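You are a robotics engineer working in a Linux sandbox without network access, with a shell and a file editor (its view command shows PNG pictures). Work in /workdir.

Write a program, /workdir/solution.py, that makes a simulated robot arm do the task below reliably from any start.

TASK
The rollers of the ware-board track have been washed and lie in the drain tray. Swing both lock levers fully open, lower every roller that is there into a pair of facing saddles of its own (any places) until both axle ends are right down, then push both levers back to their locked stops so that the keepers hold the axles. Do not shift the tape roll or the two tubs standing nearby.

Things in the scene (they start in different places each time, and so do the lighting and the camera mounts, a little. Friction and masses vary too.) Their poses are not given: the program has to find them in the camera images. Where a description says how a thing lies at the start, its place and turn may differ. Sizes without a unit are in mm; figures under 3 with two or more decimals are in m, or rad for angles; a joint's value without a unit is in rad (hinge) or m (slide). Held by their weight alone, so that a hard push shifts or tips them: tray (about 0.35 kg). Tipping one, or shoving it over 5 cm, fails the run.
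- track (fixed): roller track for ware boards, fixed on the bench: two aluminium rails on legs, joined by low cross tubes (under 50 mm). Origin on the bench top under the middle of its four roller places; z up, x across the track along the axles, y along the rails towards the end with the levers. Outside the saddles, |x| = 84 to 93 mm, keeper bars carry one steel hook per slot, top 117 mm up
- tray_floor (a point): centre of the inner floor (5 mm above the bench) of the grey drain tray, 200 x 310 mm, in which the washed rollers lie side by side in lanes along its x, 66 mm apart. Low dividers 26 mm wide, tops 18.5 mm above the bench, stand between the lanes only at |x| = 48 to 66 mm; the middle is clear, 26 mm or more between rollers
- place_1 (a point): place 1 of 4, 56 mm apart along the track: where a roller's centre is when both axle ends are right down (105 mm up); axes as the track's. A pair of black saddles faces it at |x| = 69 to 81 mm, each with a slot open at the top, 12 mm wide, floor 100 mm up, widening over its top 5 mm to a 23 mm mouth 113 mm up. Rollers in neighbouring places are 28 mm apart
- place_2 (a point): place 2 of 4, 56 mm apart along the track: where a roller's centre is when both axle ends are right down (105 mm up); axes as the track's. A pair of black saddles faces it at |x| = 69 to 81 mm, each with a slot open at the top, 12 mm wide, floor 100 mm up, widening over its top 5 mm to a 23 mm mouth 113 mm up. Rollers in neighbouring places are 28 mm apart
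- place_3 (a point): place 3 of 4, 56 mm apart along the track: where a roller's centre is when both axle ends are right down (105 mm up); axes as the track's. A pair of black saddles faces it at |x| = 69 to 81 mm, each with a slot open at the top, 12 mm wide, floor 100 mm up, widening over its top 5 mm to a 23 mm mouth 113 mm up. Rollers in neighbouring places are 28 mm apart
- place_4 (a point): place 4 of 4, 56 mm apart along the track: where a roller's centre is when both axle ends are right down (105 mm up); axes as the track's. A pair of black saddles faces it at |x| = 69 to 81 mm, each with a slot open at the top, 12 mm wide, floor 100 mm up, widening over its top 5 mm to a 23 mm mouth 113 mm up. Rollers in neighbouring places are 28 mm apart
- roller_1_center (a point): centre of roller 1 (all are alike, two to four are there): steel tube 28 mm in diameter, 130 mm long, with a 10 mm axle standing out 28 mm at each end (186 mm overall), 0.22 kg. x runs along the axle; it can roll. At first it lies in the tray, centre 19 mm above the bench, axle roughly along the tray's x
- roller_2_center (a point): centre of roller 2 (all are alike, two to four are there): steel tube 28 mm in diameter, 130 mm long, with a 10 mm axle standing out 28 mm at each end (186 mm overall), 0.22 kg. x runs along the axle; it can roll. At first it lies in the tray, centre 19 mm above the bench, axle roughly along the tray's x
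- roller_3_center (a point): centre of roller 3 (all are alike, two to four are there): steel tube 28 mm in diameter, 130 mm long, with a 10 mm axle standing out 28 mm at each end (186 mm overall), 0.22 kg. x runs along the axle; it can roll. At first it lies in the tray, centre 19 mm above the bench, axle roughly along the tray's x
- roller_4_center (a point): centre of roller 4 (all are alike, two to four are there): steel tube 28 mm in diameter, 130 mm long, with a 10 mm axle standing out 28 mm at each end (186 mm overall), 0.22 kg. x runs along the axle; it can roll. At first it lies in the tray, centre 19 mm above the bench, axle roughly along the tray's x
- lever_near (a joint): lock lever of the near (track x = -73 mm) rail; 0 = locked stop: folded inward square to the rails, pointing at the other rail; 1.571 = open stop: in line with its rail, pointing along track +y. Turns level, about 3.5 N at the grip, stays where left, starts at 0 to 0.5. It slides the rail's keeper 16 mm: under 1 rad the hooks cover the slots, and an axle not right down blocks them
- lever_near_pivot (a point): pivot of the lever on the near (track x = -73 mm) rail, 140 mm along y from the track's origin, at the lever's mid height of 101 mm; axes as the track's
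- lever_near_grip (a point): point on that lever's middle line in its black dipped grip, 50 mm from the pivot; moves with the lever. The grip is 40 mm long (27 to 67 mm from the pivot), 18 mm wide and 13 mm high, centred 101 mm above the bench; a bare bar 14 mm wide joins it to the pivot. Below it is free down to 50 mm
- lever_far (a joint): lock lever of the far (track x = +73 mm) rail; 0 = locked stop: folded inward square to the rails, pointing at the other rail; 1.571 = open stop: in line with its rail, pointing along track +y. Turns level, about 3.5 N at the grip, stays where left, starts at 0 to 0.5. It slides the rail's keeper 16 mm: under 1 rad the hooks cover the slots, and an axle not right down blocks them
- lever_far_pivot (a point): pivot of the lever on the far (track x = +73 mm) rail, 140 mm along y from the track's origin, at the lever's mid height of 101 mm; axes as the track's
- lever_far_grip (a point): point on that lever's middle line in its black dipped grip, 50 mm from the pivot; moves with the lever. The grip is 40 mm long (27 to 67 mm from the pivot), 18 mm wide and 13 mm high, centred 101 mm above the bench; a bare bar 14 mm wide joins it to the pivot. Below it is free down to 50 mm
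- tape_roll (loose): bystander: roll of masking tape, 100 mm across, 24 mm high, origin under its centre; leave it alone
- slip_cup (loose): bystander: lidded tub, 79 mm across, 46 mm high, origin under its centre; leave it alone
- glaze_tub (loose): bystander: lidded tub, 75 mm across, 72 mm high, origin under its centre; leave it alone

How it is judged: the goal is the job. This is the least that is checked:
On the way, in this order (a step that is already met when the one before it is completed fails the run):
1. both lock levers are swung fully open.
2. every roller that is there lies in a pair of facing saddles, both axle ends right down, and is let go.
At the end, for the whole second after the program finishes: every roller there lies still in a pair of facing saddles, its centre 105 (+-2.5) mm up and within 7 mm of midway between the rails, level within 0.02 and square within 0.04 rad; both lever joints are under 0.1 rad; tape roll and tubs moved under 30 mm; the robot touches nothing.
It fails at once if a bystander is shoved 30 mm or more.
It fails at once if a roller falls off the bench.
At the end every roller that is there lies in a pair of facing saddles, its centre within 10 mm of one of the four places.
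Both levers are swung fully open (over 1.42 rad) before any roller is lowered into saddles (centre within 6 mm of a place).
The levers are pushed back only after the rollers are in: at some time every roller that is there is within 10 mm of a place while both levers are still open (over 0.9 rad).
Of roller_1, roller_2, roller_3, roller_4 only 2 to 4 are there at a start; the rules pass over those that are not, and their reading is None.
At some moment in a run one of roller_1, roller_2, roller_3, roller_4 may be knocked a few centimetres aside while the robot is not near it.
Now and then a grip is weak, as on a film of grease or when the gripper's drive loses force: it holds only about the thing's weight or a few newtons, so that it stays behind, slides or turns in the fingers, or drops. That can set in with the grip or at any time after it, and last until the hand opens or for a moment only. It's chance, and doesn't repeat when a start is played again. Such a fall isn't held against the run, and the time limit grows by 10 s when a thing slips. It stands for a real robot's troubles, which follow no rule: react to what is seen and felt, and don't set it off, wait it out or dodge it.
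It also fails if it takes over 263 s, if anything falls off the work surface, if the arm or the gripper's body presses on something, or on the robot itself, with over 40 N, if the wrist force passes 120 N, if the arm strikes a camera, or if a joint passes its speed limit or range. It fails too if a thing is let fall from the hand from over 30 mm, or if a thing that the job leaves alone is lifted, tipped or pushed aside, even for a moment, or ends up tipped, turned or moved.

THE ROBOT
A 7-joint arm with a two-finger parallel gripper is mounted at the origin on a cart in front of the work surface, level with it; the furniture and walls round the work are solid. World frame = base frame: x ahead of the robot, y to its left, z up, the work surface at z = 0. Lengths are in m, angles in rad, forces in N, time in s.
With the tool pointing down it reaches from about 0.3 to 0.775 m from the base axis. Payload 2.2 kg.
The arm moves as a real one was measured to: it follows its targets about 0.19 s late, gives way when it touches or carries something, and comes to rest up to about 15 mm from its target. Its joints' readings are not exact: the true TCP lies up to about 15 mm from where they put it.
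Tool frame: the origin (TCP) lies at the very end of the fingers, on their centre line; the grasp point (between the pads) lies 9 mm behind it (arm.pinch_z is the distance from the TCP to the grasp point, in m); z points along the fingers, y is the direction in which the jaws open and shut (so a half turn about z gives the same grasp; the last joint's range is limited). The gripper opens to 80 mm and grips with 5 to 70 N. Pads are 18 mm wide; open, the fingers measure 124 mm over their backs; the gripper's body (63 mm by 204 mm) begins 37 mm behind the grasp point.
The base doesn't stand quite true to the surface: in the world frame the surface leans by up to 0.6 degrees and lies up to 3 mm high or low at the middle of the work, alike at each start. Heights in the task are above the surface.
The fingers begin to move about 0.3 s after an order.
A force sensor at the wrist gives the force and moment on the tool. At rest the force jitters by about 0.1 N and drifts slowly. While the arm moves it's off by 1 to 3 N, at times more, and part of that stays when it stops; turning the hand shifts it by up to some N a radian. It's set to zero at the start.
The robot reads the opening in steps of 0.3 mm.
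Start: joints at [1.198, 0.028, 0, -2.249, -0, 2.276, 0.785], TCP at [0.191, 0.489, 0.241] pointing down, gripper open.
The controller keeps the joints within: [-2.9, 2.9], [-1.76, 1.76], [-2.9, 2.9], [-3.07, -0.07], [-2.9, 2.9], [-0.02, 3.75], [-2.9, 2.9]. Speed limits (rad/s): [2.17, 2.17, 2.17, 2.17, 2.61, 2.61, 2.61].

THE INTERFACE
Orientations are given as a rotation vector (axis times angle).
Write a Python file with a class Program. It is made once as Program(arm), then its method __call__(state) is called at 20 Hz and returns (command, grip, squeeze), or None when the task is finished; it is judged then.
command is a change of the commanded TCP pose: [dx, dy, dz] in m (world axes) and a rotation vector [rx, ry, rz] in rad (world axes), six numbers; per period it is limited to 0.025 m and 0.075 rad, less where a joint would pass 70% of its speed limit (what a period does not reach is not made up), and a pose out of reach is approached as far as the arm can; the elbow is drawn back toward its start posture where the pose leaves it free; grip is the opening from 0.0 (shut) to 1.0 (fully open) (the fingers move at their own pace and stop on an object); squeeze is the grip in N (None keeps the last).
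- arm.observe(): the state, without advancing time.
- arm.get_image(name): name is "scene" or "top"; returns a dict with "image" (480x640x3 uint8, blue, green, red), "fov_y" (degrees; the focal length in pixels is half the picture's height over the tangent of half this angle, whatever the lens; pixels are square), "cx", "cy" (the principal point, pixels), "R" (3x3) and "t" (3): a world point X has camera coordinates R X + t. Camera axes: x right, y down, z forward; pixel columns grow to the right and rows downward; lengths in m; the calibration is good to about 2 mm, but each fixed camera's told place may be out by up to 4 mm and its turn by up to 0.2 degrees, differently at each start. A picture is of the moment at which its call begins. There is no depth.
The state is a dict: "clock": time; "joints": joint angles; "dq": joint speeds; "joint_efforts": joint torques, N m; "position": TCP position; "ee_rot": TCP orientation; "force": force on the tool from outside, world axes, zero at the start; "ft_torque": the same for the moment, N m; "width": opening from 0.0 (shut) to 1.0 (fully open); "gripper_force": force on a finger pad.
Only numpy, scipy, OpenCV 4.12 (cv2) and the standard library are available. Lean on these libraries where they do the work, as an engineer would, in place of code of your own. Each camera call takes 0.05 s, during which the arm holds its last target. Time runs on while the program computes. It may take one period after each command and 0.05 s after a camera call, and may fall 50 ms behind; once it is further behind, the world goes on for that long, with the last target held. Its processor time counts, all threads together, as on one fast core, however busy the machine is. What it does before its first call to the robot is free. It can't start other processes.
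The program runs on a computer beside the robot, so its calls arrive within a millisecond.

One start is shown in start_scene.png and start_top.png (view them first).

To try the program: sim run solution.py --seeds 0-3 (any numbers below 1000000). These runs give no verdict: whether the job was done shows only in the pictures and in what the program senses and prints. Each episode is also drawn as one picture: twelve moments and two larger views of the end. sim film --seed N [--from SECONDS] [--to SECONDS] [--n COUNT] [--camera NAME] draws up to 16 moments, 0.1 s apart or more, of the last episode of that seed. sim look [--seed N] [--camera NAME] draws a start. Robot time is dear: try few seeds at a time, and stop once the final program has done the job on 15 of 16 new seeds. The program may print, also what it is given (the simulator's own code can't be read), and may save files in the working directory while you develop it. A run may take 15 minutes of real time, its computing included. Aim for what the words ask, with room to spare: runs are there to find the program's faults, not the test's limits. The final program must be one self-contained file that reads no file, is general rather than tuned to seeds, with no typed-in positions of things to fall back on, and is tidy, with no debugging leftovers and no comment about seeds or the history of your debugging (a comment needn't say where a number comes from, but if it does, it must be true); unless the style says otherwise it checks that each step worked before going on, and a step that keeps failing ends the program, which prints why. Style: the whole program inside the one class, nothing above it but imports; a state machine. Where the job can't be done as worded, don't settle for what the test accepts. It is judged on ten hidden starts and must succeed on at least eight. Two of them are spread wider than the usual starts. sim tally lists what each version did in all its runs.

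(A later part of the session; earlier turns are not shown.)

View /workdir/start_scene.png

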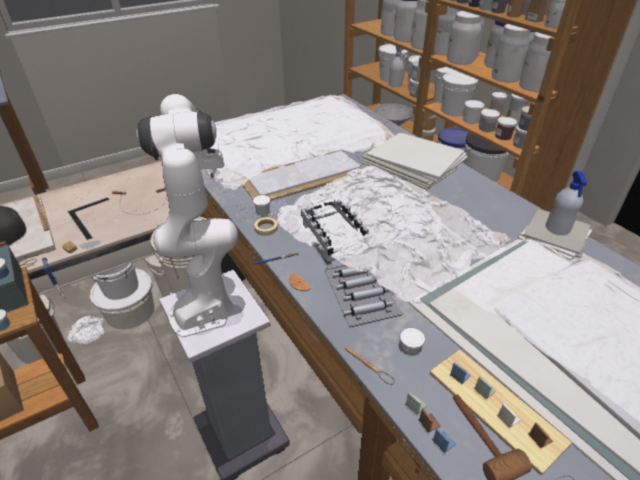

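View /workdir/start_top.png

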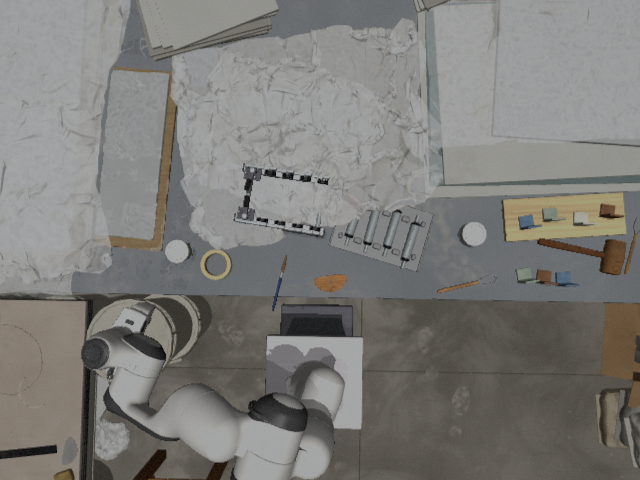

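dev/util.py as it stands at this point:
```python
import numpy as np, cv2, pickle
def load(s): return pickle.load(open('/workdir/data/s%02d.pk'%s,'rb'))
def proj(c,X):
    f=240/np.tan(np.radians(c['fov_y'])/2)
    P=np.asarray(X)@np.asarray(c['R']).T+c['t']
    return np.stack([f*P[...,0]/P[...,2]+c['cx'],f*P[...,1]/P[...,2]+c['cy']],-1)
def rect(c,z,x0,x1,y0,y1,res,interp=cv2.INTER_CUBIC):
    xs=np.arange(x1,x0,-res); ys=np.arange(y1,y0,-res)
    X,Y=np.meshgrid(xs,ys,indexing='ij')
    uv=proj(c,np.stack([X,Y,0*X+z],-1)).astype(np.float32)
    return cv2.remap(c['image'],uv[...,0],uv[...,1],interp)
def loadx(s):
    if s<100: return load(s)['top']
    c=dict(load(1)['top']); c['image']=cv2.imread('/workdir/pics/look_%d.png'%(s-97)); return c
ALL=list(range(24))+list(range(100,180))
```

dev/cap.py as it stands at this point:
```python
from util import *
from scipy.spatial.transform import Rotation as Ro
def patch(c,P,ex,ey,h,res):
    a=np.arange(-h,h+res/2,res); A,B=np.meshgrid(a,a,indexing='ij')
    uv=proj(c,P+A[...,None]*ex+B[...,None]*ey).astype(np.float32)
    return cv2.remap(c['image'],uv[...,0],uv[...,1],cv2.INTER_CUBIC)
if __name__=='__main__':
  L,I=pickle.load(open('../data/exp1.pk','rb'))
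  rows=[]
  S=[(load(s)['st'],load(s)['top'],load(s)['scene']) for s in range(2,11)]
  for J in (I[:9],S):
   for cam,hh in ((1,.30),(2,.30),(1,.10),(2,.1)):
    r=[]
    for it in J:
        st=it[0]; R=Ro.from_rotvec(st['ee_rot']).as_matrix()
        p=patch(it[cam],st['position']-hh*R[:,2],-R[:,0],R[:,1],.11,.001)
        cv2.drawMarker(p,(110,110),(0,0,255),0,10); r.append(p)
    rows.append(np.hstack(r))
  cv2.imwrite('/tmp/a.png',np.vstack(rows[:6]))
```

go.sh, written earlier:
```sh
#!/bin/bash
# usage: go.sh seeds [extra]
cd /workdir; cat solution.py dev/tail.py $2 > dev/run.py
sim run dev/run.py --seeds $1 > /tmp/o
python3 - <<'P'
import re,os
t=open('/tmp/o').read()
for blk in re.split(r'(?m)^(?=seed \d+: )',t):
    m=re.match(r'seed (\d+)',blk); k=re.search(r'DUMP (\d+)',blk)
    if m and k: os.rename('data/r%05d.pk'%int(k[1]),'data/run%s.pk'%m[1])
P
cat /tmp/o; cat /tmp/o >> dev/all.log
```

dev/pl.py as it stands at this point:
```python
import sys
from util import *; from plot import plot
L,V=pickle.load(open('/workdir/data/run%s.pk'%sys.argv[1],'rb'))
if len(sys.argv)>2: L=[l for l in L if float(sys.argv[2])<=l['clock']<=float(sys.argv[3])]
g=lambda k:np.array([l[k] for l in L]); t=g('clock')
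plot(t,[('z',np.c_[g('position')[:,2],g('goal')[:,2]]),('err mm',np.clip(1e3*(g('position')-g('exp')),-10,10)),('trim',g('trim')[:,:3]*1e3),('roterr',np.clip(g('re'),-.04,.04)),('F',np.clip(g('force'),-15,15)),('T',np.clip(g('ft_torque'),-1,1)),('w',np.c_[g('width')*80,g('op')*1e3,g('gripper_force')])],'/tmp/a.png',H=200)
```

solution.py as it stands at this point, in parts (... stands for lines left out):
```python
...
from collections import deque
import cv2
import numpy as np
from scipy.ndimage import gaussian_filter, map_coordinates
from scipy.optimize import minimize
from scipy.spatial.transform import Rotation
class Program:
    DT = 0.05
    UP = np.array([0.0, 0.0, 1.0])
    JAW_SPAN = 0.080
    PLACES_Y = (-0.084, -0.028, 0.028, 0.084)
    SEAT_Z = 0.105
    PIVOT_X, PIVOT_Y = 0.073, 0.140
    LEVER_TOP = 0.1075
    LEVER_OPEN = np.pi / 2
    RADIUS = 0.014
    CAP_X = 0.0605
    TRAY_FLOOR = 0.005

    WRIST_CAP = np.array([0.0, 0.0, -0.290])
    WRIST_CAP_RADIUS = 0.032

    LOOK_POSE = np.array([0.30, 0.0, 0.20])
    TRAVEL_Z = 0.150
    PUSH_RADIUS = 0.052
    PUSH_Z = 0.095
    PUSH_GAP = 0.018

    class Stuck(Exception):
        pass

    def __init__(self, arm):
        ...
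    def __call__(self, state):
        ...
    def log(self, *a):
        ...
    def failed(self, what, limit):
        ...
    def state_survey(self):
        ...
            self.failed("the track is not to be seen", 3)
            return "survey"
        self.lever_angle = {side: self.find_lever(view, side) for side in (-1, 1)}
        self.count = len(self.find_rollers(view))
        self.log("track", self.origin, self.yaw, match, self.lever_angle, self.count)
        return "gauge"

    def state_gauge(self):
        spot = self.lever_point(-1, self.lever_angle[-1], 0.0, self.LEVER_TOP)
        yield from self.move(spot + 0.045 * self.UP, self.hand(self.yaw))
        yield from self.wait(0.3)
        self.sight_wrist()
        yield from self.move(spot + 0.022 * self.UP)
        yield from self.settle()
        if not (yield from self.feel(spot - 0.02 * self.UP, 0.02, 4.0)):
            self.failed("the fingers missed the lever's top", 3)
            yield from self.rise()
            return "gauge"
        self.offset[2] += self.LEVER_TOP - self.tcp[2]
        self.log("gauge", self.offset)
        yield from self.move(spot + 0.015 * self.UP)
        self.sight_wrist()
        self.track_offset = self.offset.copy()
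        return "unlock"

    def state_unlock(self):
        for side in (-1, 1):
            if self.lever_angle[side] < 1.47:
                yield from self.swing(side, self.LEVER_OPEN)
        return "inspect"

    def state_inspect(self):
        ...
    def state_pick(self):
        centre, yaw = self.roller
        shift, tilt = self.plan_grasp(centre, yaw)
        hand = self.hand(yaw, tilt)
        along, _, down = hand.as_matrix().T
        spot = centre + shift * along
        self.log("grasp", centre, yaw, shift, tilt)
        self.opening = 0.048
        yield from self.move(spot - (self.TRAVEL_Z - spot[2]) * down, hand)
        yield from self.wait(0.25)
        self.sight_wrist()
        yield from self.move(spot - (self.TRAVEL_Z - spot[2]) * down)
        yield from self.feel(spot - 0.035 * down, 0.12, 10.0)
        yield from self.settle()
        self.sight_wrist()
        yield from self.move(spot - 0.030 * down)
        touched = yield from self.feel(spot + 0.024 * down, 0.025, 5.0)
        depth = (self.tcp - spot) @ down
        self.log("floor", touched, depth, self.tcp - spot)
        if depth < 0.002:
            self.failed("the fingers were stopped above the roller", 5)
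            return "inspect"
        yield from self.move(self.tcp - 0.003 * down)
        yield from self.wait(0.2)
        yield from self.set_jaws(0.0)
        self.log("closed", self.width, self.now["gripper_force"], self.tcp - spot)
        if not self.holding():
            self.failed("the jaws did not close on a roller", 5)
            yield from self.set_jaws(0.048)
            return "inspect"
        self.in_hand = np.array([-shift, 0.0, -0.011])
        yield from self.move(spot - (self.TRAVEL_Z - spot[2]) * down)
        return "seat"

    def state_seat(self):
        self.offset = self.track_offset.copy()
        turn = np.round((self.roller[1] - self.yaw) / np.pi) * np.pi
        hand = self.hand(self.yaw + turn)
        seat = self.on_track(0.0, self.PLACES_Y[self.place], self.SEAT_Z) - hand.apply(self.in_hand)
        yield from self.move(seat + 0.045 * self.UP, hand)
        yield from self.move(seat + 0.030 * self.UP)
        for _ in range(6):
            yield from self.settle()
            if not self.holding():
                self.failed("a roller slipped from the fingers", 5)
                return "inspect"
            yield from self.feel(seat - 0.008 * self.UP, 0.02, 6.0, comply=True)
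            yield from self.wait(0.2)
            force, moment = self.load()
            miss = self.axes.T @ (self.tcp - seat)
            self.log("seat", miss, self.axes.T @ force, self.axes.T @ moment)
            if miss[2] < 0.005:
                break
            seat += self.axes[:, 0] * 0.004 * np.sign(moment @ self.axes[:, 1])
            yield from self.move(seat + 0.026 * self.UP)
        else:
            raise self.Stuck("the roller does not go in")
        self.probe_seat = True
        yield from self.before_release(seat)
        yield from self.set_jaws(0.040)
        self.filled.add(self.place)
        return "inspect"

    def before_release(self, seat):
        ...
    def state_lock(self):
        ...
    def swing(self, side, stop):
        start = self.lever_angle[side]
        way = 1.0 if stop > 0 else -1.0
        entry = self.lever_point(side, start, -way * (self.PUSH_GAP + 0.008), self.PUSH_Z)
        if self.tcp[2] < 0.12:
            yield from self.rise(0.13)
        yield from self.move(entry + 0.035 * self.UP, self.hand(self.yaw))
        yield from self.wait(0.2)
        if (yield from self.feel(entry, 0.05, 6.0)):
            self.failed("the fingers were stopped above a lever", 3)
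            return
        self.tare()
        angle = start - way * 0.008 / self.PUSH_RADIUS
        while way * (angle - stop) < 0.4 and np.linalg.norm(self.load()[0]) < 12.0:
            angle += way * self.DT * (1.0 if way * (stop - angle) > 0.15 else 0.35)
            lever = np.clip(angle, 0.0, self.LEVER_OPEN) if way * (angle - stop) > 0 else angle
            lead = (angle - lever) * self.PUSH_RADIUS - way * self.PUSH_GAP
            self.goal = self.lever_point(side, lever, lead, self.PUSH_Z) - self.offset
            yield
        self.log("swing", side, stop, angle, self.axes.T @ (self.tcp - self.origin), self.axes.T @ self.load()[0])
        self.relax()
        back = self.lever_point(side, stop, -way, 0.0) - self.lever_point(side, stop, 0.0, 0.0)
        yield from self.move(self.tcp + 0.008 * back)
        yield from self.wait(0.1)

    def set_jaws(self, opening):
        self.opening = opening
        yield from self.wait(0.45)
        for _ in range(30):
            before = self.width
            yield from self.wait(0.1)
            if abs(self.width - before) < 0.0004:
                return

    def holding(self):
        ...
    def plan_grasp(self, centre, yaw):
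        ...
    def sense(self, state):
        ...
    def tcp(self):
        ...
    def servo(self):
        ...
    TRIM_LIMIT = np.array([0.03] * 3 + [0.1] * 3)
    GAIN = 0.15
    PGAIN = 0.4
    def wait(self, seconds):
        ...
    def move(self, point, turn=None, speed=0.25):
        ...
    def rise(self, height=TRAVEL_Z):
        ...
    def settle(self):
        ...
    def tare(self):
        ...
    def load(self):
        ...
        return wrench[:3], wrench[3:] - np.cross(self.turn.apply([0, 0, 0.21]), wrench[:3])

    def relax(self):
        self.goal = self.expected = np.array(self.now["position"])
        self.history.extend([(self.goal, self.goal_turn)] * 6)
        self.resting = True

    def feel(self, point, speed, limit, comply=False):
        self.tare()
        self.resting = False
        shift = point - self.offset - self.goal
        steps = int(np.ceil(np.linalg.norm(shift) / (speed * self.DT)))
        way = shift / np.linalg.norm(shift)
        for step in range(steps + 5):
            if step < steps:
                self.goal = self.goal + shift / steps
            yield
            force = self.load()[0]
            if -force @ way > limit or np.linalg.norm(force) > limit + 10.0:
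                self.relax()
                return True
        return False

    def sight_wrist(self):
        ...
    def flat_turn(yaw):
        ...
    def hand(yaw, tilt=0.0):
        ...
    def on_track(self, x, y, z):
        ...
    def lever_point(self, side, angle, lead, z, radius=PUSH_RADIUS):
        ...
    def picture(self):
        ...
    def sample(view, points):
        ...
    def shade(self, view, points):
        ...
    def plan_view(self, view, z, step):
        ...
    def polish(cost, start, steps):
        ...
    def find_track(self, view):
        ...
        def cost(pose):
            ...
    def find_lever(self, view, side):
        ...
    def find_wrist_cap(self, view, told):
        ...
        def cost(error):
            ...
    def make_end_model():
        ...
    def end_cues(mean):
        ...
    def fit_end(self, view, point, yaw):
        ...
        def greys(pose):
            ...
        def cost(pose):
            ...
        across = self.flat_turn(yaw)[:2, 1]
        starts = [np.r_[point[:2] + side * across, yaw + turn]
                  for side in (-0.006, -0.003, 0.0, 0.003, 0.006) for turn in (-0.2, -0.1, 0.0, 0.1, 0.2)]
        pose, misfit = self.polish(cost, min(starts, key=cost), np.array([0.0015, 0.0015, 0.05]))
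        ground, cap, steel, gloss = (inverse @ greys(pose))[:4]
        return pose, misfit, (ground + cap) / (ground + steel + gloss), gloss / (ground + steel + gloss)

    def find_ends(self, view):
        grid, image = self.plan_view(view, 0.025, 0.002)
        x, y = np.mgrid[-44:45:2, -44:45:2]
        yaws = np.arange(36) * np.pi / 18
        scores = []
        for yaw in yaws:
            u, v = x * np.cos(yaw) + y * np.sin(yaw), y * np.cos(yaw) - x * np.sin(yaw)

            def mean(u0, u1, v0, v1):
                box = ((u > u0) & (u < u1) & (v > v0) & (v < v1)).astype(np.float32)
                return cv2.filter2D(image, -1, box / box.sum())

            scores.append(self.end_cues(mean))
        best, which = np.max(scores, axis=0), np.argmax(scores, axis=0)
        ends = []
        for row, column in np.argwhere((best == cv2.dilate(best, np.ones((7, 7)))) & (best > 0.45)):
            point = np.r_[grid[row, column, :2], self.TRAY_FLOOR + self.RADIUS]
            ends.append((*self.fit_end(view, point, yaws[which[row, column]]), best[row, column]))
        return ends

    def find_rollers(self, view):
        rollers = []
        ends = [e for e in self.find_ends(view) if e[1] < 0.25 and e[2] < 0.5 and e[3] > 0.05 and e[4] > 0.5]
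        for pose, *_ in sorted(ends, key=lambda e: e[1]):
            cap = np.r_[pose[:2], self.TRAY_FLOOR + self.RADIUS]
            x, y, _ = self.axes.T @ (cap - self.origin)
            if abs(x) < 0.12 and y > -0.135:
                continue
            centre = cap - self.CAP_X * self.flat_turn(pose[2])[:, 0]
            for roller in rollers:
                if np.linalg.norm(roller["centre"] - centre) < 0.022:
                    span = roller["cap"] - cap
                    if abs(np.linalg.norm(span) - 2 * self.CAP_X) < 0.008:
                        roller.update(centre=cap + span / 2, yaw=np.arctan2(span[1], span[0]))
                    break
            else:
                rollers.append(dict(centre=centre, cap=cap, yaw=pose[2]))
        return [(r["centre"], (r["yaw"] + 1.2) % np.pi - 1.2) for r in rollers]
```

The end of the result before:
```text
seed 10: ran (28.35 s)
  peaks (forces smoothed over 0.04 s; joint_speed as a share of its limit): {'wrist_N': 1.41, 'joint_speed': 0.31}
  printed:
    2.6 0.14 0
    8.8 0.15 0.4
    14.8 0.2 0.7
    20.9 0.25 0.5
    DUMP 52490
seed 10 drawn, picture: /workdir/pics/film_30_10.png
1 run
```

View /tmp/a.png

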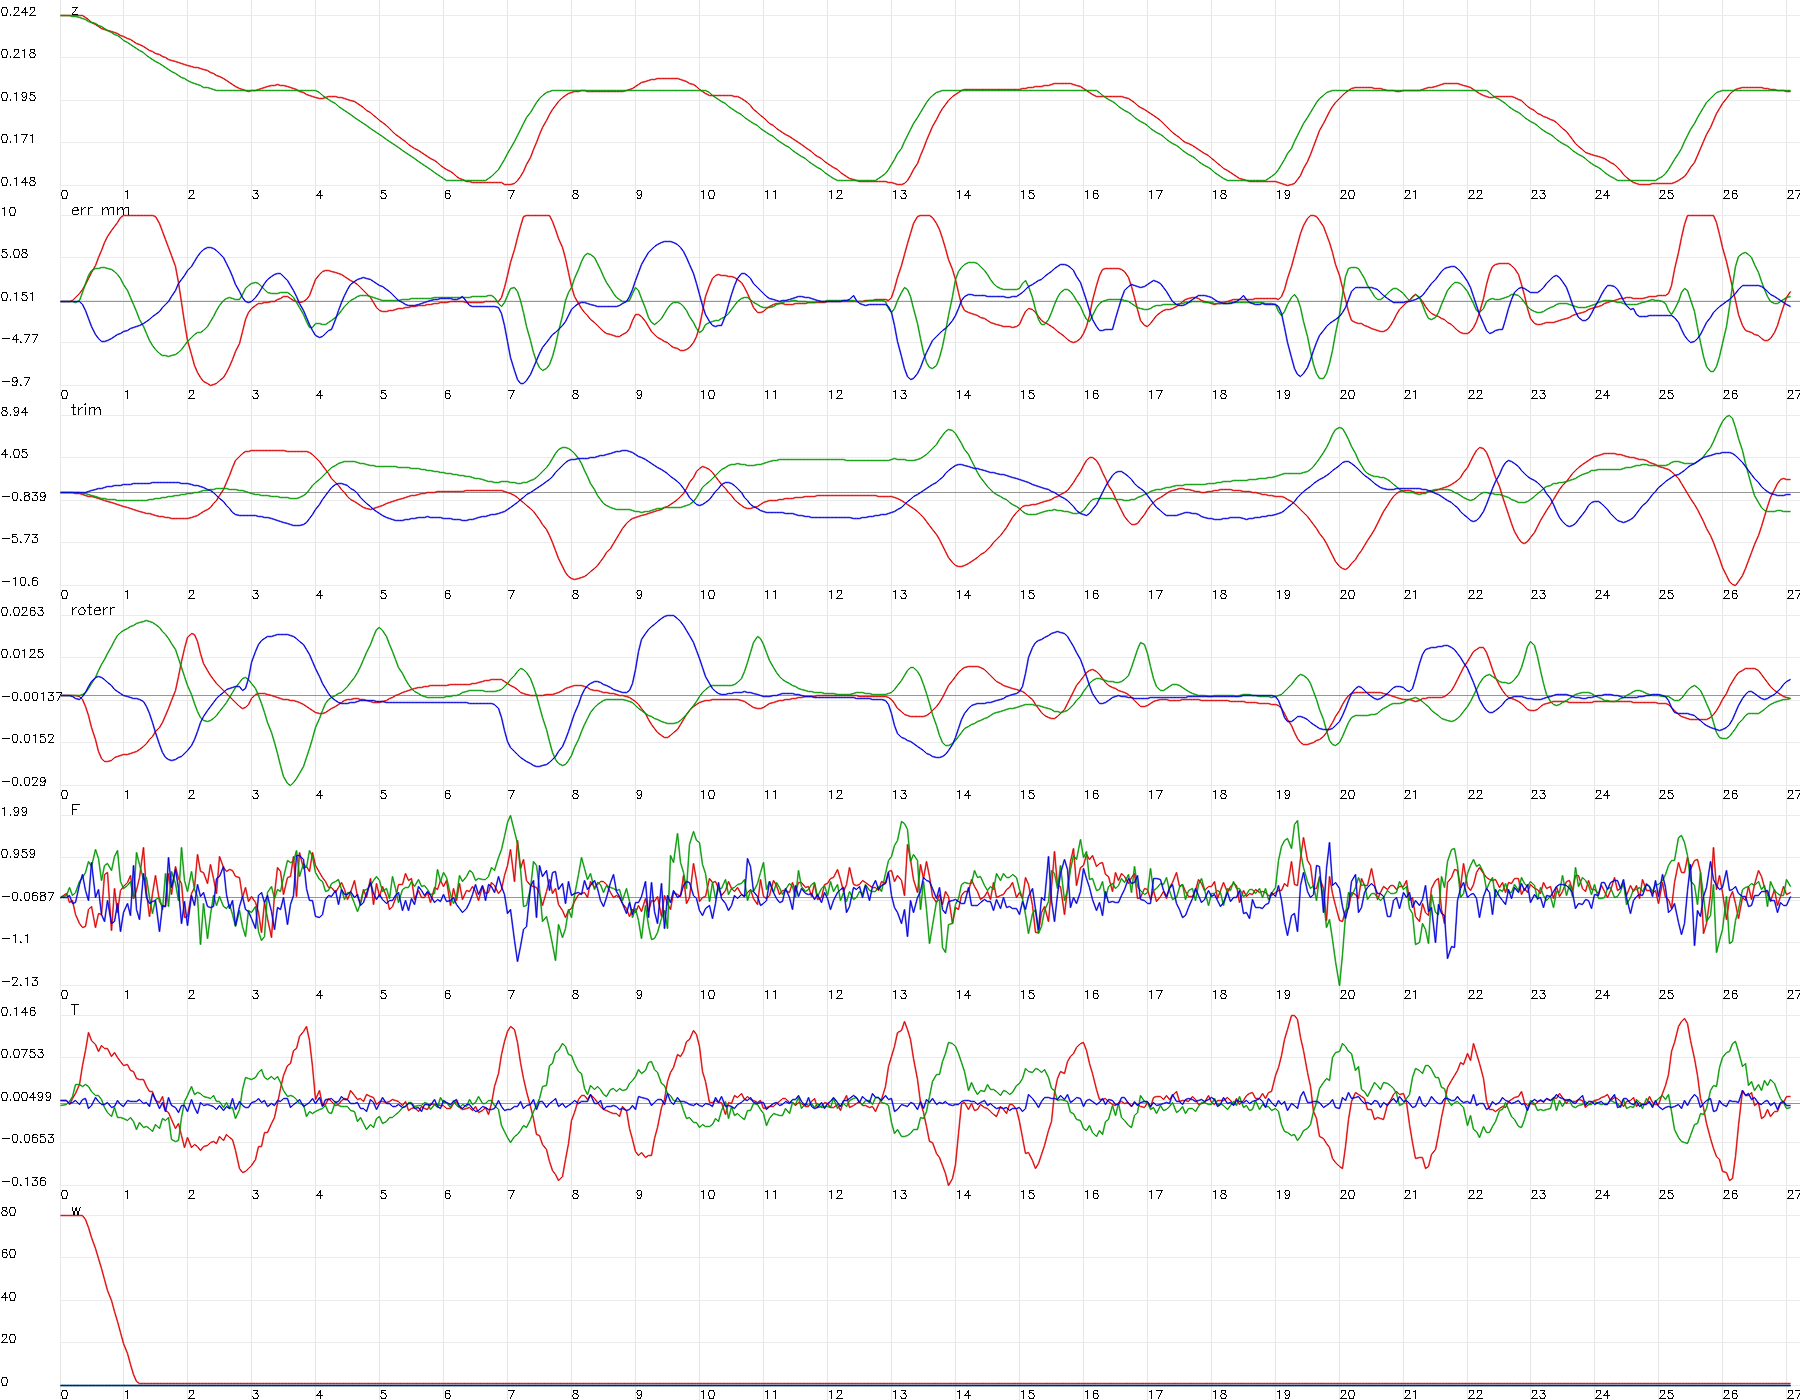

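```bash
cd /workdir; python3 - <<'E'
s=open('solution.py').read()
def rep(a,b,new):
    global s
    i=s.index(a); j=s.index(b,i); s=s[:i]+new+s[j:]
rep('    def state_gauge','    def state_unlock','''    def state_gauge(self):
        spot = self.lever_point(-1, self.lever_angle[-1], 0.0, self.LEVER_TOP)
        yield from self.move(spot + 0.045 * self.UP, self.hand(self.yaw))
        yield from self.wait(0.3)
        self.sight_wrist()
        yield from self.move(spot + 0.035 * self.UP)
        if not (yield from self.feel(spot - 0.02 * self.UP, 0.025, 4.0)):
            self.failed("the fingers missed the lever's top", 3)
            yield from self.rise()
            return "gauge"
        self.offset[2] += self.LEVER_TOP - self.tcp[2]
        self.log("gauge", self.offset)
        self.sight_wrist()
        self.track_offset = self.offset.copy()
        return "unlock"

''')
rep('        yield from self.feel(spot - 0.035 * down, 0.12','        depth = ','''        yield from self.feel(spot - 0.050 * down, 0.12, 10.0)
        yield from self.wait(0.25)
        self.sight_wrist()
        yield from self.move(spot - 0.048 * down)
        touched = yield from self.feel(spot + 0.026 * down, 0.028, 5.0)
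''')
rep('        yield from self.move(seat + 0.045','            if not self.holding','''        yield from self.move(seat + 0.050 * self.UP, hand)
        yield from self.wait(0.3)
        self.sight_wrist(); self.offset = self.track_offset.copy()
        for _ in range(6):
''')
s=s.replace("seat + 0.026 * self.UP","seat + 0.040 * self.UP").replace("seat - 0.008 * self.UP, 0.02, 6.0","seat - 0.008 * self.UP, 0.022, 6.0")
rep('        angle = start - way','    def set_jaws','''        near_stop = stop - way * 0.15
        for angle in np.arange(start - way * 0.008 / self.PUSH_RADIUS, near_stop, way * 0.9 * self.DT):
            self.goal = self.lever_point(side, angle, -way * self.PUSH_GAP, self.PUSH_Z) - self.offset
            yield
            if np.linalg.norm(self.load()[0]) > 16.0:
                break
        else:
            yield from self.feel(self.lever_point(side, stop, way * (0.016 - self.PUSH_GAP), self.PUSH_Z), 0.015, 10.0, tare=False)
        self.log("swing", side, stop, self.axes.T @ (self.tcp - self.origin), self.axes.T @ self.load()[0])
        self.relax()
        back = self.lever_point(side, stop, -way, 0.0) - self.lever_point(side, stop, 0.0, 0.0)
        yield from self.move(self.tcp + 0.012 * back)
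        yield from self.wait(0.15)

''')
s=s.replace("comply=False):\n        self.tare()","comply=False, tare=True):\n        if tare:\n            self.tare()").replace("PUSH_RADIUS = 0.052","PUSH_RADIUS = 0.050")
rep('    def find_ends','    def find_rollers','''    def find_ends(self, view):
        grid, image = self.plan_view(view, 0.025, 0.002)
        dark = cv2.morphologyEx(image, cv2.MORPH_BLACKHAT, np.ones((9, 9))) > 0.4
        dark[:22] = dark[-22:] = dark[:, :22] = dark[:, -22:] = False
        cells = np.flatnonzero(dark)
        x, y = np.mgrid[-22:23, -22:23]
        yaws = np.arange(36) * np.pi / 18
        scores = []
        for yaw in yaws:
            u, v = 2 * (x * np.cos(yaw) + y * np.sin(yaw)), 2 * (y * np.cos(yaw) - x * np.sin(yaw))

            def mean(u0, u1, v0, v1):
                box = (u > u0) & (u < u1) & (v > v0) & (v < v1)
                return image.take(cells + (x[box] * image.shape[1] + y[box])[:, None]).mean(axis=0)

            scores.append(self.end_cues(mean))
        best, heading = np.zeros((2, *image.shape), np.float32)
        best[dark], heading[dark] = np.max(scores, axis=0), yaws[np.argmax(scores, axis=0)]
        ends = []
        for row, column in np.argwhere((best == cv2.dilate(best, np.ones((7, 7)))) & (best > 0.45)):
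            point = np.r_[grid[row, column, :2], self.TRAY_FLOOR + self.RADIUS]
            ends.append((*self.fit_end(view, point, heading[row, column]), best[row, column]))
        return ends

''')
open('solution.py','w').write(s)
E
cat > dev/probe.py <<'E'
    def before_release(s, seat):
        base=s.tcp.copy(); out=[]
        yield from s.move(base+[0,0,.001]); yield from s.wait(.3)
        for sg in (1,-1):
            hit=yield from s.feel(base+[0,0,.001]+sg*.016*s.axes[:,0],.010,8.,tare=False)
            out.append((s.axes.T@(s.tcp-seat))[0]*1e3)
        s.log('PROBE',np.array(out),'mid',np.mean(out[:2]))
        yield from s.move(s.tcp+.003*s.axes[:,0]); yield from s.wait(.6)
E
time dev/go.sh 0,5,8,9 dev/probe.py
```

```text
seed 0: ran (24.54 s, 2.09 s of it while the program computed)
  peaks (forces smoothed over 0.04 s; joint_speed as a share of its limit): {'wrist_N': 13.02, 'joint_speed': 0.58}
  printed:
    0.1 track [0.5779 0.1214 0.    ] -0.1452 0.9022 {-1: 0.5199999999999997, 1: 0.5399999999999997} 3
    3.1 wrist [0.5705 0.2899 0.4409] [ 0.0022 -0.0006] 0.5705
    4.8 gauge [ 0.0022 -0.0006 -0.0068]
    4.8 wrist [0.5704 0.2896 0.3975] [0.0031 0.0013] 0.561
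    6.6 s: the fingers were stopped above a lever
    11.5 swing 1 1.5708 [0.0638 0.1911 0.0951] [-10.5151   2.3475   0.5121]
    14.6 inspect {-1: 0.5199999999999997, 1: 1.589999999999999} [(array([ 0.5353, -0.1479,  0.019 ]), 0.3259380428350742), (array([ 0.496 , -0.0954,  0.019 ]), 0.32898127792134635), (array([ 0.5702, -0.2708,  0.019 ]), 0.31911546032471905)]
    14.6 s: a lever is not open
    17.7 s: the fingers were stopped above a lever
    20.0 inspect {-1: 0.5299999999999997, 1: 1.589999999999999} [(array([ 0.5354, -0.148 ,  0.019 ]), 0.3241816394013395), (array([ 0.4959, -0.0955,  0.019 ]), 0.32752199358187917), (array([ 0.5702, -0.2709,  0.019 ]), 0.3189812491661128)]
    20.0 s: a lever is not open
    23.2 s: the fingers were stopped above a lever
    giving up in state 'unlock': the fingers were stopped above a lever, 3 times
    DUMP 7184
seed 5: ran (136.39 s, 5.29 s of it while the program computed)
  peaks (forces smoothed over 0.04 s; joint_speed as a share of its limit): {'wrist_N': 15.69, 'joint_speed': 0.55}
  printed:
    0.1 track [0.5755 0.0173 0.    ] -0.0672 0.8977 {-1: 0.0799999999999999, 1: 0.4399999999999997} 4
    3.4 wrist [0.5599 0.1642 0.4409] [-0.002  -0.0008] 0.5233
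    5.1 gauge [-0.002  -0.0008 -0.0052]
    5.1 wrist [0.5659 0.1641 0.3975] [-0.0016 -0.0002] 0.5158
    9.5 swing -1 1.5708 [-0.0483  0.1921  0.0921] [11.3881  5.1462 -8.5048]
    15.2 swing 1 1.5708 [0.0625 0.1901 0.0956] [-10.5828   2.1011   0.8353]
    17.9 inspect {-1: 1.5499999999999992, 1: 1.5799999999999992} [(array([ 0.4534, -0.3476,  0.019 ]), 0.019571916008557677), (array([ 0.4524, -0.2839,  0.019 ]), -0.015104336124133644), (array([ 0.4444, -0.4139,  0.019 ]), -0.01266614489502893), (array([ 0.4561, -0.22  ,  0.019 ]), -0.026821819338623376)]
    17.9 grasp [ 0.4561 -0.22    0.019 ] -0.0268 0.0 0.0
    20.2 wrist [ 0.4609 -0.2188  0.4345] [-0.0024  0.0007] 0.4873
    21.5 wrist [ 0.4588 -0.2219  0.3572] [-0.0034  0.0008] 0.4762
    24.3 floor True 0.0184 [ 0.0001 -0.0002 -0.0184]
    25.4 closed 0.0269 59.919 [ 0.0023 -0.002  -0.017 ]
    28.0 wrist [0.5825 0.099  0.4321] [-0.0015 -0.0001] 0.4918
    30.4 seat [ 0.0013 -0.0022  0.0139] [-0.6476 -2.9248  5.6531] [0.1835 0.3285 0.128 ]
    33.2 seat [ 0.0007 -0.0047 -0.0022] [-1.3191 -1.4467  3.132 ] [ 0.0828 -0.2884 -0.113 ]
    36.7 PROBE [ 6.9071 -1.4377] mid 2.7347
    40.1 inspect {-1: 1.5499999999999992, 1: 1.5799999999999992} [(array([ 0.4526, -0.284 ,  0.019 ]), -0.016776071579365226), (array([ 0.4536, -0.3477,  0.019 ]), 0.019268212412203445), (array([ 0.4444, -0.4136,  0.019 ]), -0.017430280432300993)]
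    40.1 grasp [ 0.4526 -0.284   0.019 ] -0.0168 0.0 0.0
    42.4 wrist [ 0.4564 -0.2818  0.4333] [-0.0023  0.0012] 0.5118
    43.8 wrist [ 0.4551 -0.2866  0.3565] [-0.003   0.0011] 0.503
    46.6 floor True 0.0187 [ 0.     -0.0001 -0.0187]
    47.8 closed 0.0277 4.7988 [ 0.0021 -0.0024 -0.0171]
    50.4 wrist [0.5777 0.0429 0.433 ] [-0.0011  0.0004] 0.4911
    50.4 s: a roller slipped from the fingers
    52.1 inspect {-1: 1.5499999999999992, 1: 1.5799999999999992} [(array([ 0.4529, -0.2787,  0.019 ]), -0.02360506681686325), (array([ 0.4443, -0.4125,  0.019 ]), -0.025331323127247396), (array([ 0.4538, -0.3475,  0.019 ]), 0.014933533076884498)]
    52.1 grasp [ 0.4529 -0.2787  0.019 ] -0.0236 0.0 0.0
    54.4 wrist [ 0.4563 -0.2777  0.4338] [-0.0021  0.0011] 0.5023
    55.8 wrist [ 0.4553 -0.2811  0.3565] [-0.0031  0.001 ] 0.4921
    58.6 floor True 0.0187 [ 0.0001 -0.0001 -0.0187]
    59.7 closed 0.0269 59.6801 [ 0.002  -0.0035 -0.0168]
    62.3 wrist [0.5776 0.043  0.4328] [-0.0012  0.0005] 0.4961
    64.7 seat [ 0.0014 -0.0048  0.012 ] [ 0.2252 -3.1441  4.4336] [0.1245 0.293  0.1505]
    67.6 seat [ 0.0011 -0.0051 -0.0024] [-1.5777 -0.6965  5.0761] [-0.0006 -0.1741 -0.3926]
    70.9 PROBE [ 6.3155 -1.8451] mid 2.2352
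    74.3 inspect {-1: 1.5499999999999992, 1: 1.5799999999999992} [(array([ 0.4443, -0.4103,  0.019 ]), -0.021542820012402153), (array([ 0.4542, -0.3447,  0.019 ]), 0.00881090211423552)]
    74.3 grasp [ 0.4542 -0.3447  0.019 ] 0.0088 0.0 0.0
    76.7 wrist [ 0.4598 -0.3434  0.4341] [-0.0023  0.0014] 0.5212
    78.1 wrist [ 0.4565 -0.3476  0.3565] [-0.003   0.0017] 0.5175
    80.9 floor True 0.0187 [ 0.0001 -0.0001 -0.0187]
    82.0 closed 0.0269 60.0002 [ 0.002  -0.0026 -0.017 ]
    84.6 wrist [ 0.572  -0.0126  0.4346] [-0.0014  0.0003] 0.4873
    87.0 seat [ 0.0008 -0.0017  0.0138] [-0.1775 -1.5799  5.7429] [0.0314 0.4819 0.0871]
    90.0 seat [ 0.0008 -0.0053 -0.0029] [-1.7502 -2.1458  3.9769] [-0.0238 -0.2982  0.2385]
    93.4 PROBE [ 6.8708 -1.2526] mid 2.8091
    96.8 inspect {-1: 1.5499999999999992, 1: 1.5799999999999992} [(array([ 0.4448, -0.41  ,  0.019 ]), -0.024997543536541933)]
    96.8 grasp [ 0.4448 -0.41    0.019 ] -0.025 0.0 0.0
    99.4 wrist [ 0.4508 -0.4091  0.435 ] [-0.0022  0.0018] 0.5308
    100.8 wrist [ 0.4467 -0.4134  0.3565] [-0.0026  0.002 ] 0.523
    103.6 floor True 0.0189 [ 0.     -0.     -0.0189]
    104.7 closed 0.0269 59.5516 [ 0.0011 -0.0022 -0.0178]
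    107.4 wrist [ 0.566  -0.0675  0.4379] [-0.0015  0.0007] 0.4941
    109.9 seat [ 0.0018 -0.0042  0.0112] [ 0.6085 -3.1017  4.1037] [0.1262 0.3759 0.1467]
    112.9 seat [ 0.0006 -0.0059 -0.004 ] [-2.0122 -1.0465  6.7173] [ 0.0135 -0.2173 -0.3745]
    116.3 PROBE [ 6.6696 -1.3679] mid 2.6509
    119.7 inspect {-1: 1.5499999999999992, 1: 1.5799999999999992} []
    125.8 swing -1 0.0 [-0.0225  0.1589  0.093 ] [-3.2131  9.9879 -0.4021]
    131.8 swing 1 0.0 [0.0225 0.1574 0.0957] [ 0.1767 10.8222  1.9545]
    134.4 inspect {-1: -0.01000000000000005, 1: -5.551115123125783e-17} []
    DUMP 61232
seed 8: ran (61.91 s, 1.91 s of it while the program computed)
  peaks (forces smoothed over 0.04 s; joint_speed as a share of its limit): {'wrist_N': 16.88, 'joint_speed': 0.69}
  printed:
    0.1 track [0.4756 0.1153 0.    ] 0.0832 0.8995 {-1: 0.19999999999999982, 1: 0.18999999999999986} 2
    2.6 wrist [0.4383 0.2618 0.4434] [-0.0023 -0.0017] 0.4876
    4.4 gauge [-0.0023 -0.0017 -0.0048]
    4.4 wrist [0.4419 0.2647 0.3975] [-0.0022 -0.0007] 0.4617
    8.9 swing -1 1.5708 [-0.0509  0.1934  0.0931] [11.7555  7.9159 -8.2039]
    14.9 swing 1 1.5708 [0.0603 0.1923 0.0947] [-11.2154   2.9638   0.9334]
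    17.6 inspect {-1: 1.5799999999999992, 1: 1.5599999999999992} [(array([ 0.4959, -0.1668,  0.019 ]), -0.1496460567149176), (array([ 0.4448, -0.3363,  0.019 ]), 1.594540285195048)]
    17.6 grasp [ 0.4959 -0.1668  0.019 ] -0.1496 0.0 0.0
    19.6 wrist [ 0.4988 -0.1632  0.4347] [-0.0024 -0.0006] 0.4703
    20.9 wrist [ 0.4987 -0.1675  0.3564] [-0.0032 -0.0006] 0.4759
    23.7 floor True 0.0174 [-0.     -0.0001 -0.0174]
    24.8 closed 0.0269 59.9276 [ 0.0015 -0.0026 -0.0162]
    27.1 wrist [0.479  0.087  0.4357] [-0.0022 -0.0007] 0.4679
    30.1 seat [ 0.001  -0.0026 -0.0033] [-0.6777 -2.3082  1.5302] [ 0.1286 -0.0621  0.1355]
    33.6 PROBE [ 5.7418 -2.5856] mid 1.5781
    36.8 inspect {-1: 1.5799999999999992, 1: 1.5599999999999992} [(array([ 0.4449, -0.3331,  0.019 ]), 1.584037327750669)]
    36.8 grasp [ 0.4449 -0.3331  0.019 ] 1.584 0.0 0.0
    39.6 wrist [ 0.444  -0.3273  0.4394] [-0.0024 -0.0002] 0.4856
    41.0 wrist [ 0.4474 -0.335   0.3558] [-0.0029  0.    ] 0.4816
    43.4 floor True 0.0052 [ 0.0001 -0.0003 -0.0052]
    44.5 closed 0.0261 59.86 [ 0.0018 -0.0021 -0.004 ]
    47.5 wrist [0.4806 0.0319 0.4368] [-0.0018 -0.0008] 0.4482
    49.5 seat [ 0.0022 -0.005   0.0203] [-1.6853 -0.8049  5.4924] [0.006  0.454  0.0396]
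    51.5 seat [ 0.     -0.0044  0.0183] [-0.4198  0.6178  5.254 ] [ 0.0466  0.2162 -0.0146]
    53.9 seat [ 0.0006 -0.0032  0.0096] [-1.3863 -1.7496  2.4697] [-0.0177 -0.506   0.1512]
    55.9 seat [-0.     -0.0049  0.0186] [-0.9182  2.0752  5.6001] [ 0.0351  0.565  -0.0883]
    58.3 seat [ 0.0004 -0.0033  0.0096] [-1.5315 -2.11    2.9786] [ 0.0021 -0.4454  0.1932]
    60.3 seat [-0.0002 -0.0048  0.0186] [-0.2797  0.4212  5.6784] [ 0.0494  0.6532 -0.0415]
    giving up in state 'seat': the roller does not go in
    DUMP 97447
seed 9: ran (22.98 s, 1.93 s of it while the program computed)
  peaks (forces smoothed over 0.04 s; joint_speed as a share of its limit): {'wrist_N': 13.93, 'joint_speed': 0.52}
  printed:
    0.1 track [0.5151 0.0815 0.    ] 0.0805 0.9238 {-1: 0.35999999999999976, 1: 0.2599999999999998} 4
    2.8 wrist [0.4757 0.2366 0.4429] [0.0044 0.0006] 0.5497
    4.5 gauge [ 0.0044  0.0006 -0.0049]
    4.5 wrist [0.4722 0.2354 0.3975] [0.0046 0.0015] 0.5096
    6.3 s: the fingers were stopped above a lever
    11.4 swing 1 1.5708 [0.0612 0.1926 0.0945] [-11.2233   3.4184   0.927 ]
    14.2 inspect {-1: 0.35999999999999976, 1: 1.5799999999999992} [(array([ 0.4511, -0.2607,  0.019 ]), 0.14360967225634824), (array([ 0.4418, -0.1951,  0.019 ]), 0.15765826592601861), (array([ 0.4521, -0.326 ,  0.019 ]), 0.1464110397110352), (array([ 0.4613, -0.3934,  0.019 ]), 0.10736564886516309)]
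    14.2 s: a lever is not open
    16.9 s: the fingers were stopped above a lever
    18.9 inspect {-1: 0.35999999999999976, 1: 1.5799999999999992} [(array([ 0.451 , -0.2607,  0.019 ]), 0.1431235360451435), (array([ 0.4417, -0.1952,  0.019 ]), 0.15682791500043414), (array([ 0.4521, -0.326 ,  0.019 ]), 0.1456610577521522), (array([ 0.4613, -0.3934,  0.019 ]), 0.10577616558685898)]
    18.9 s: a lever is not open
    21.7 s: the fingers were stopped above a lever
    giving up in state 'unlock': the fingers were stopped above a lever, 3 times
    DUMP 35279
seed 0 drawn, picture: /workdir/pics/film_34_0.png
seed 5 drawn, picture: /workdir/pics/film_34_5.png
seed 8 drawn, picture: /workdir/pics/film_34_8.png
seed 9 drawn, picture: /workdir/pics/film_34_9.png
4 run

real	3m1.420s
user	0m0.056s
sys	0m0.008s
```

```bash
cd /workdir/dev; cat > v1.py <<'E'
from util import *; from cap import patch
from scipy.spatial.transform import Rotation as Ro
rows=[]
for s,idx in ((5,[2,4,5,6,16,17,18]),(8,[1,2,4,6,8,9,10])):
    L,V=pickle.load(open('../data/run%d.pk'%s,'rb')); V=[v for v in V]
    print(s,[(i,v['sn']) for i,v in enumerate(V)])
    for hh in (.29,.112):
        r=[]
        for i in idx:
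            v=V[i]; st=v['state']; R=Ro.from_rotvec(st['ee_rot']).as_matrix(); print(st['joints'].round(2)) if hh>.2 else 0
            h=.07 if hh>.2 else .14
            p=patch(v,st['position']-hh*R[:,2],np.array([-1,0,0.]),np.array([0,-1.,0]),h,h/140)[:280,:280].copy()
            cv2.drawMarker(p,(140,140),(0,0,255),0,280 if hh<.2 else 10); r.append(p)
        rows.append(np.hstack(r))
L,V=pickle.load(open('../data/run5.pk','rb'))
r=[rect(v,.11,.44,.72,-.2,.29,.001)[:280,:490] for v in V if v['sn']=='inspect']
rows.append(np.hstack([r[1],r[3],r[5],r[6]]))
cv2.imwrite('/tmp/a.png',np.vstack(rows))
E
python3 v1.py
```

View /tmp/a.png

```text
5 [(0, 'survey'), (1, 'gauge'), (2, 'gauge'), (3, 'inspect'), (4, 'pick'), (5, 'pick'), (6, 'seat'), (7, 'inspect'), (8, 'pick'), (9, 'pick'), (10, 'seat'), (11, 'inspect'), (12, 'pick'), (13, 'pick'), (14, 'seat'), (15, 'inspect'), (16, 'pick'), (17, 'pick'), (18, 'seat'), (19, 'inspect'), (20, 'pick'), (21, 'pick'), (22, 'seat'), (23, 'inspect'), (24, 'inspect')]
[ 0.44  0.42 -0.15 -2.07  0.1   2.49  1.06]
[-0.11  0.16 -0.34 -2.36  0.06  2.51  0.32]
[-0.26  0.34 -0.17 -2.36  0.14  2.69  0.26]
[ 0.03  0.36  0.14 -2.06 -0.07  2.42  1.07]
[-0.38  0.32 -0.27 -2.13  0.11  2.44  0.06]
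[-0.51  0.47 -0.14 -2.13  0.13  2.59  0.04]
[-0.15  0.31  0.14 -2.14 -0.06  2.44  0.87]
8 [(0, 'survey'), (1, 'gauge'), (2, 'gauge'), (3, 'inspect'), (4, 'pick'), (5, 'pick'), (6, 'seat'), (7, 'inspect'), (8, 'pick'), (9, 'pick'), (10, 'seat')]
[ 0.8   0.15 -0.26 -2.36  0.06  2.5   1.19]
[ 0.67  0.25 -0.13 -2.35  0.06  2.6   1.2 ]
[ 0.05  0.21 -0.37 -2.31  0.09  2.5   0.55]
[ 0.02  0.1   0.16 -2.44 -0.03  2.53  0.9 ]
[-0.21  0.28 -0.43 -2.21  0.16  2.46 -1.54]
[-0.41  0.45 -0.22 -2.18  0.2   2.61 -1.58]
[-0.08  0.08  0.14 -2.46 -0.02  2.53  0.79]
```

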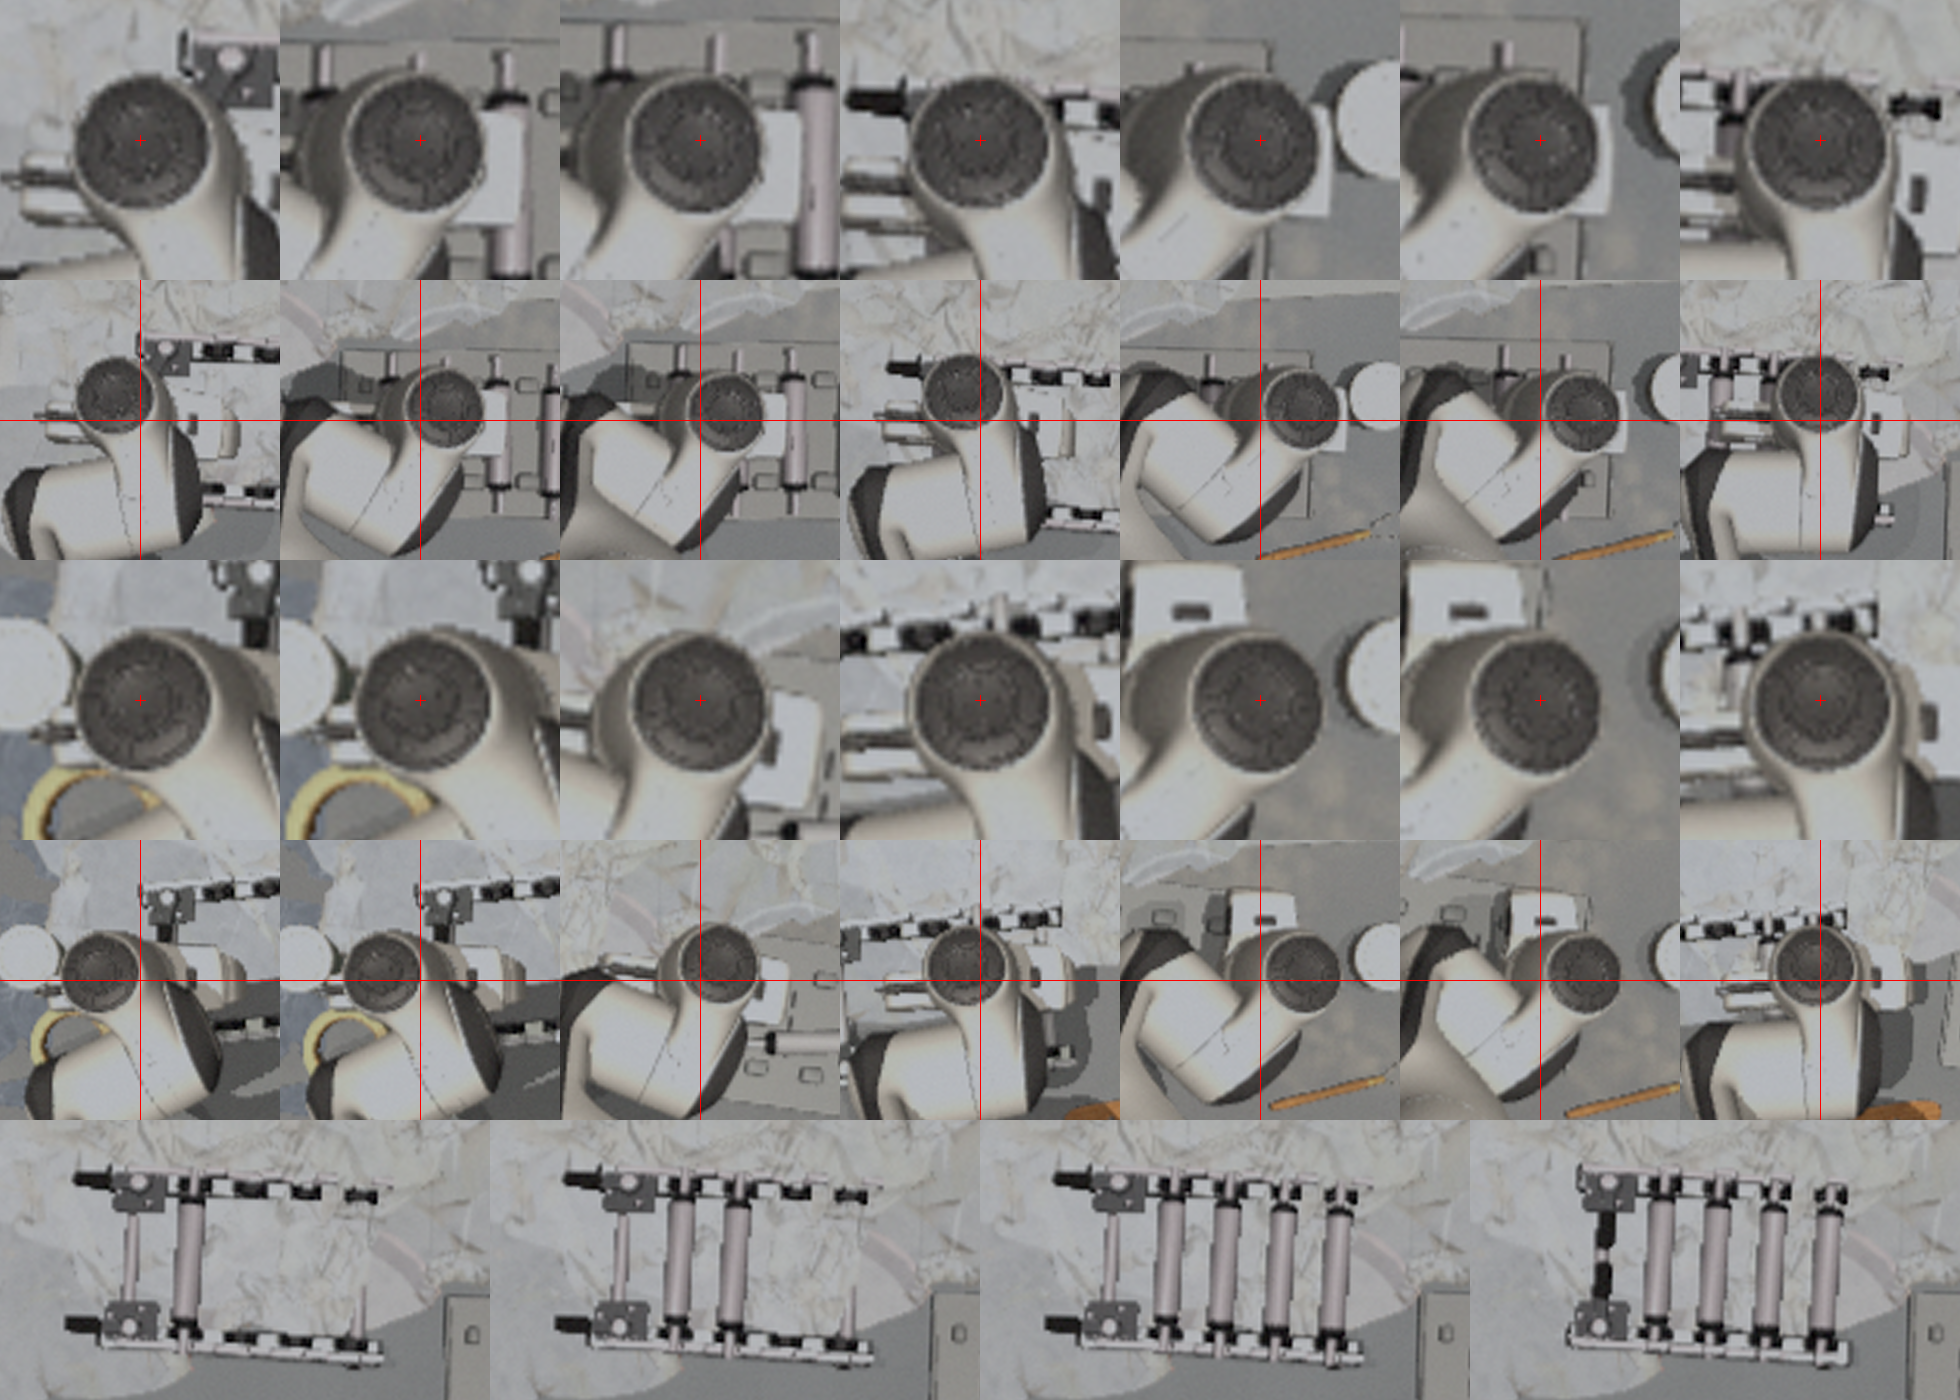

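```bash
cd /workdir/dev; cat > v2.py <<'E'
import sys; sys.path.insert(0,'/workdir')
from util import *; from solution import Program
from scipy.spatial.transform import Rotation as Ro
P=Program(None); np.set_printoptions(precision=1,suppress=True)
def slot(v,hh=.112,s=.056):
    st=v['state']; R=Ro.from_rotvec(st['ee_rot']).as_matrix(); c=st['position']-hh*R[:,2]+s*R[:,1]
    a,b=np.mgrid[-14:14.1:1,-8:8.1:1]; T=(abs(a)<8)&(abs(b)<3.5); pts=(a[...,None]*R[:,0]+b[...,None]*R[:,1])/1e3
    def cost(e): return np.corrcoef(P.sample(v,c+np.r_[e,0]+pts).ravel(),T.ravel())[0,1]
    G=np.mgrid[-.014:.0141:.002,-.014:.0141:.002].reshape(2,-1).T
    return P.polish(cost,min(G,key=cost),np.full(2,.001))
def cap(v):
    st=v['state']; w=Ro.from_rotvec(st['ee_rot'])*Ro.from_euler('z',np.pi/4-st['joints'][6])
    return P.find_wrist_cap(v,st['position']+w.apply([0,0,-.29]))[0]
L,I=pickle.load(open('../data/exp1.pk','rb'))
S=[('e1',dict(t,state=st)) for st,t,_ in I]
for s in (0,5,8,9): S+=[(s,v) for v in pickle.load(open('../data/run%d.pk'%s,'rb'))[1]]
for n,v in S:
    v['grey']=v['image'].mean(2,dtype=np.float32); e,q=slot(v); c=cap(v); st=v['state']
    if q<-.75: print(n,st['position']*1e3,'yaw %.2f'%Ro.from_rotvec(st['ee_rot']).as_euler('xyz')[2],'cap',c*1e3,'slot',e*1e3,'diff',(e-c)*1e3,round(q,2))
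E
python3 v2.py
```

```text
e1 [484.  50. 167.] yaw -0.01 cap [-3.7  3.8] slot [-4.4  5.8] diff [-0.7  2. ] -0.78
e1 [363.6 -99.6  76.3] yaw 1.56 cap [-4.7  4.7] slot [-2.6  3.1] diff [ 2.2 -1.7] -0.78
e1 [357.2 -98.    5.9] yaw -0.00 cap [-5.2  5.1] slot [-8.2  1.9] diff [-2.9 -3.2] -0.76
0 [294.5   2.6 209.4] yaw -0.01 cap [ 0.3 -0.2] slot [-3.5 -1.1] diff [-3.9 -1. ] -0.77
5 [299.1   2.5 207.5] yaw -0.00 cap [-2.5 -0.5] slot [-7.7 -0.8] diff [-5.2 -0.3] -0.75
5 [565.2 -67.1 153.1] yaw -0.07 cap [-2.3  0.9] slot [ 0.3 -0.3] diff [ 2.6 -1.3] -0.78
5 [301.3  -1.9 207.6] yaw 0.01 cap [-2.6 -0.7] slot [-4.9 -1.3] diff [-2.3 -0.6] -0.76
5 [300.1   2.5 207.5] yaw -0.01 cap [-2.5 -0.6] slot [-4.9 -0.9] diff [-2.5 -0.3] -0.76
8 [ 443.4 -331.4  154.2] yaw 1.58 cap [-2.6  1.1] slot [ 3.8 -5.3] diff [ 6.4 -6.3] -0.75
8 [ 447.6 -333.2   70.6] yaw 1.58 cap [-3.2  1.3] slot [ 2.8 -6.1] diff [ 6.  -7.4] -0.79
```

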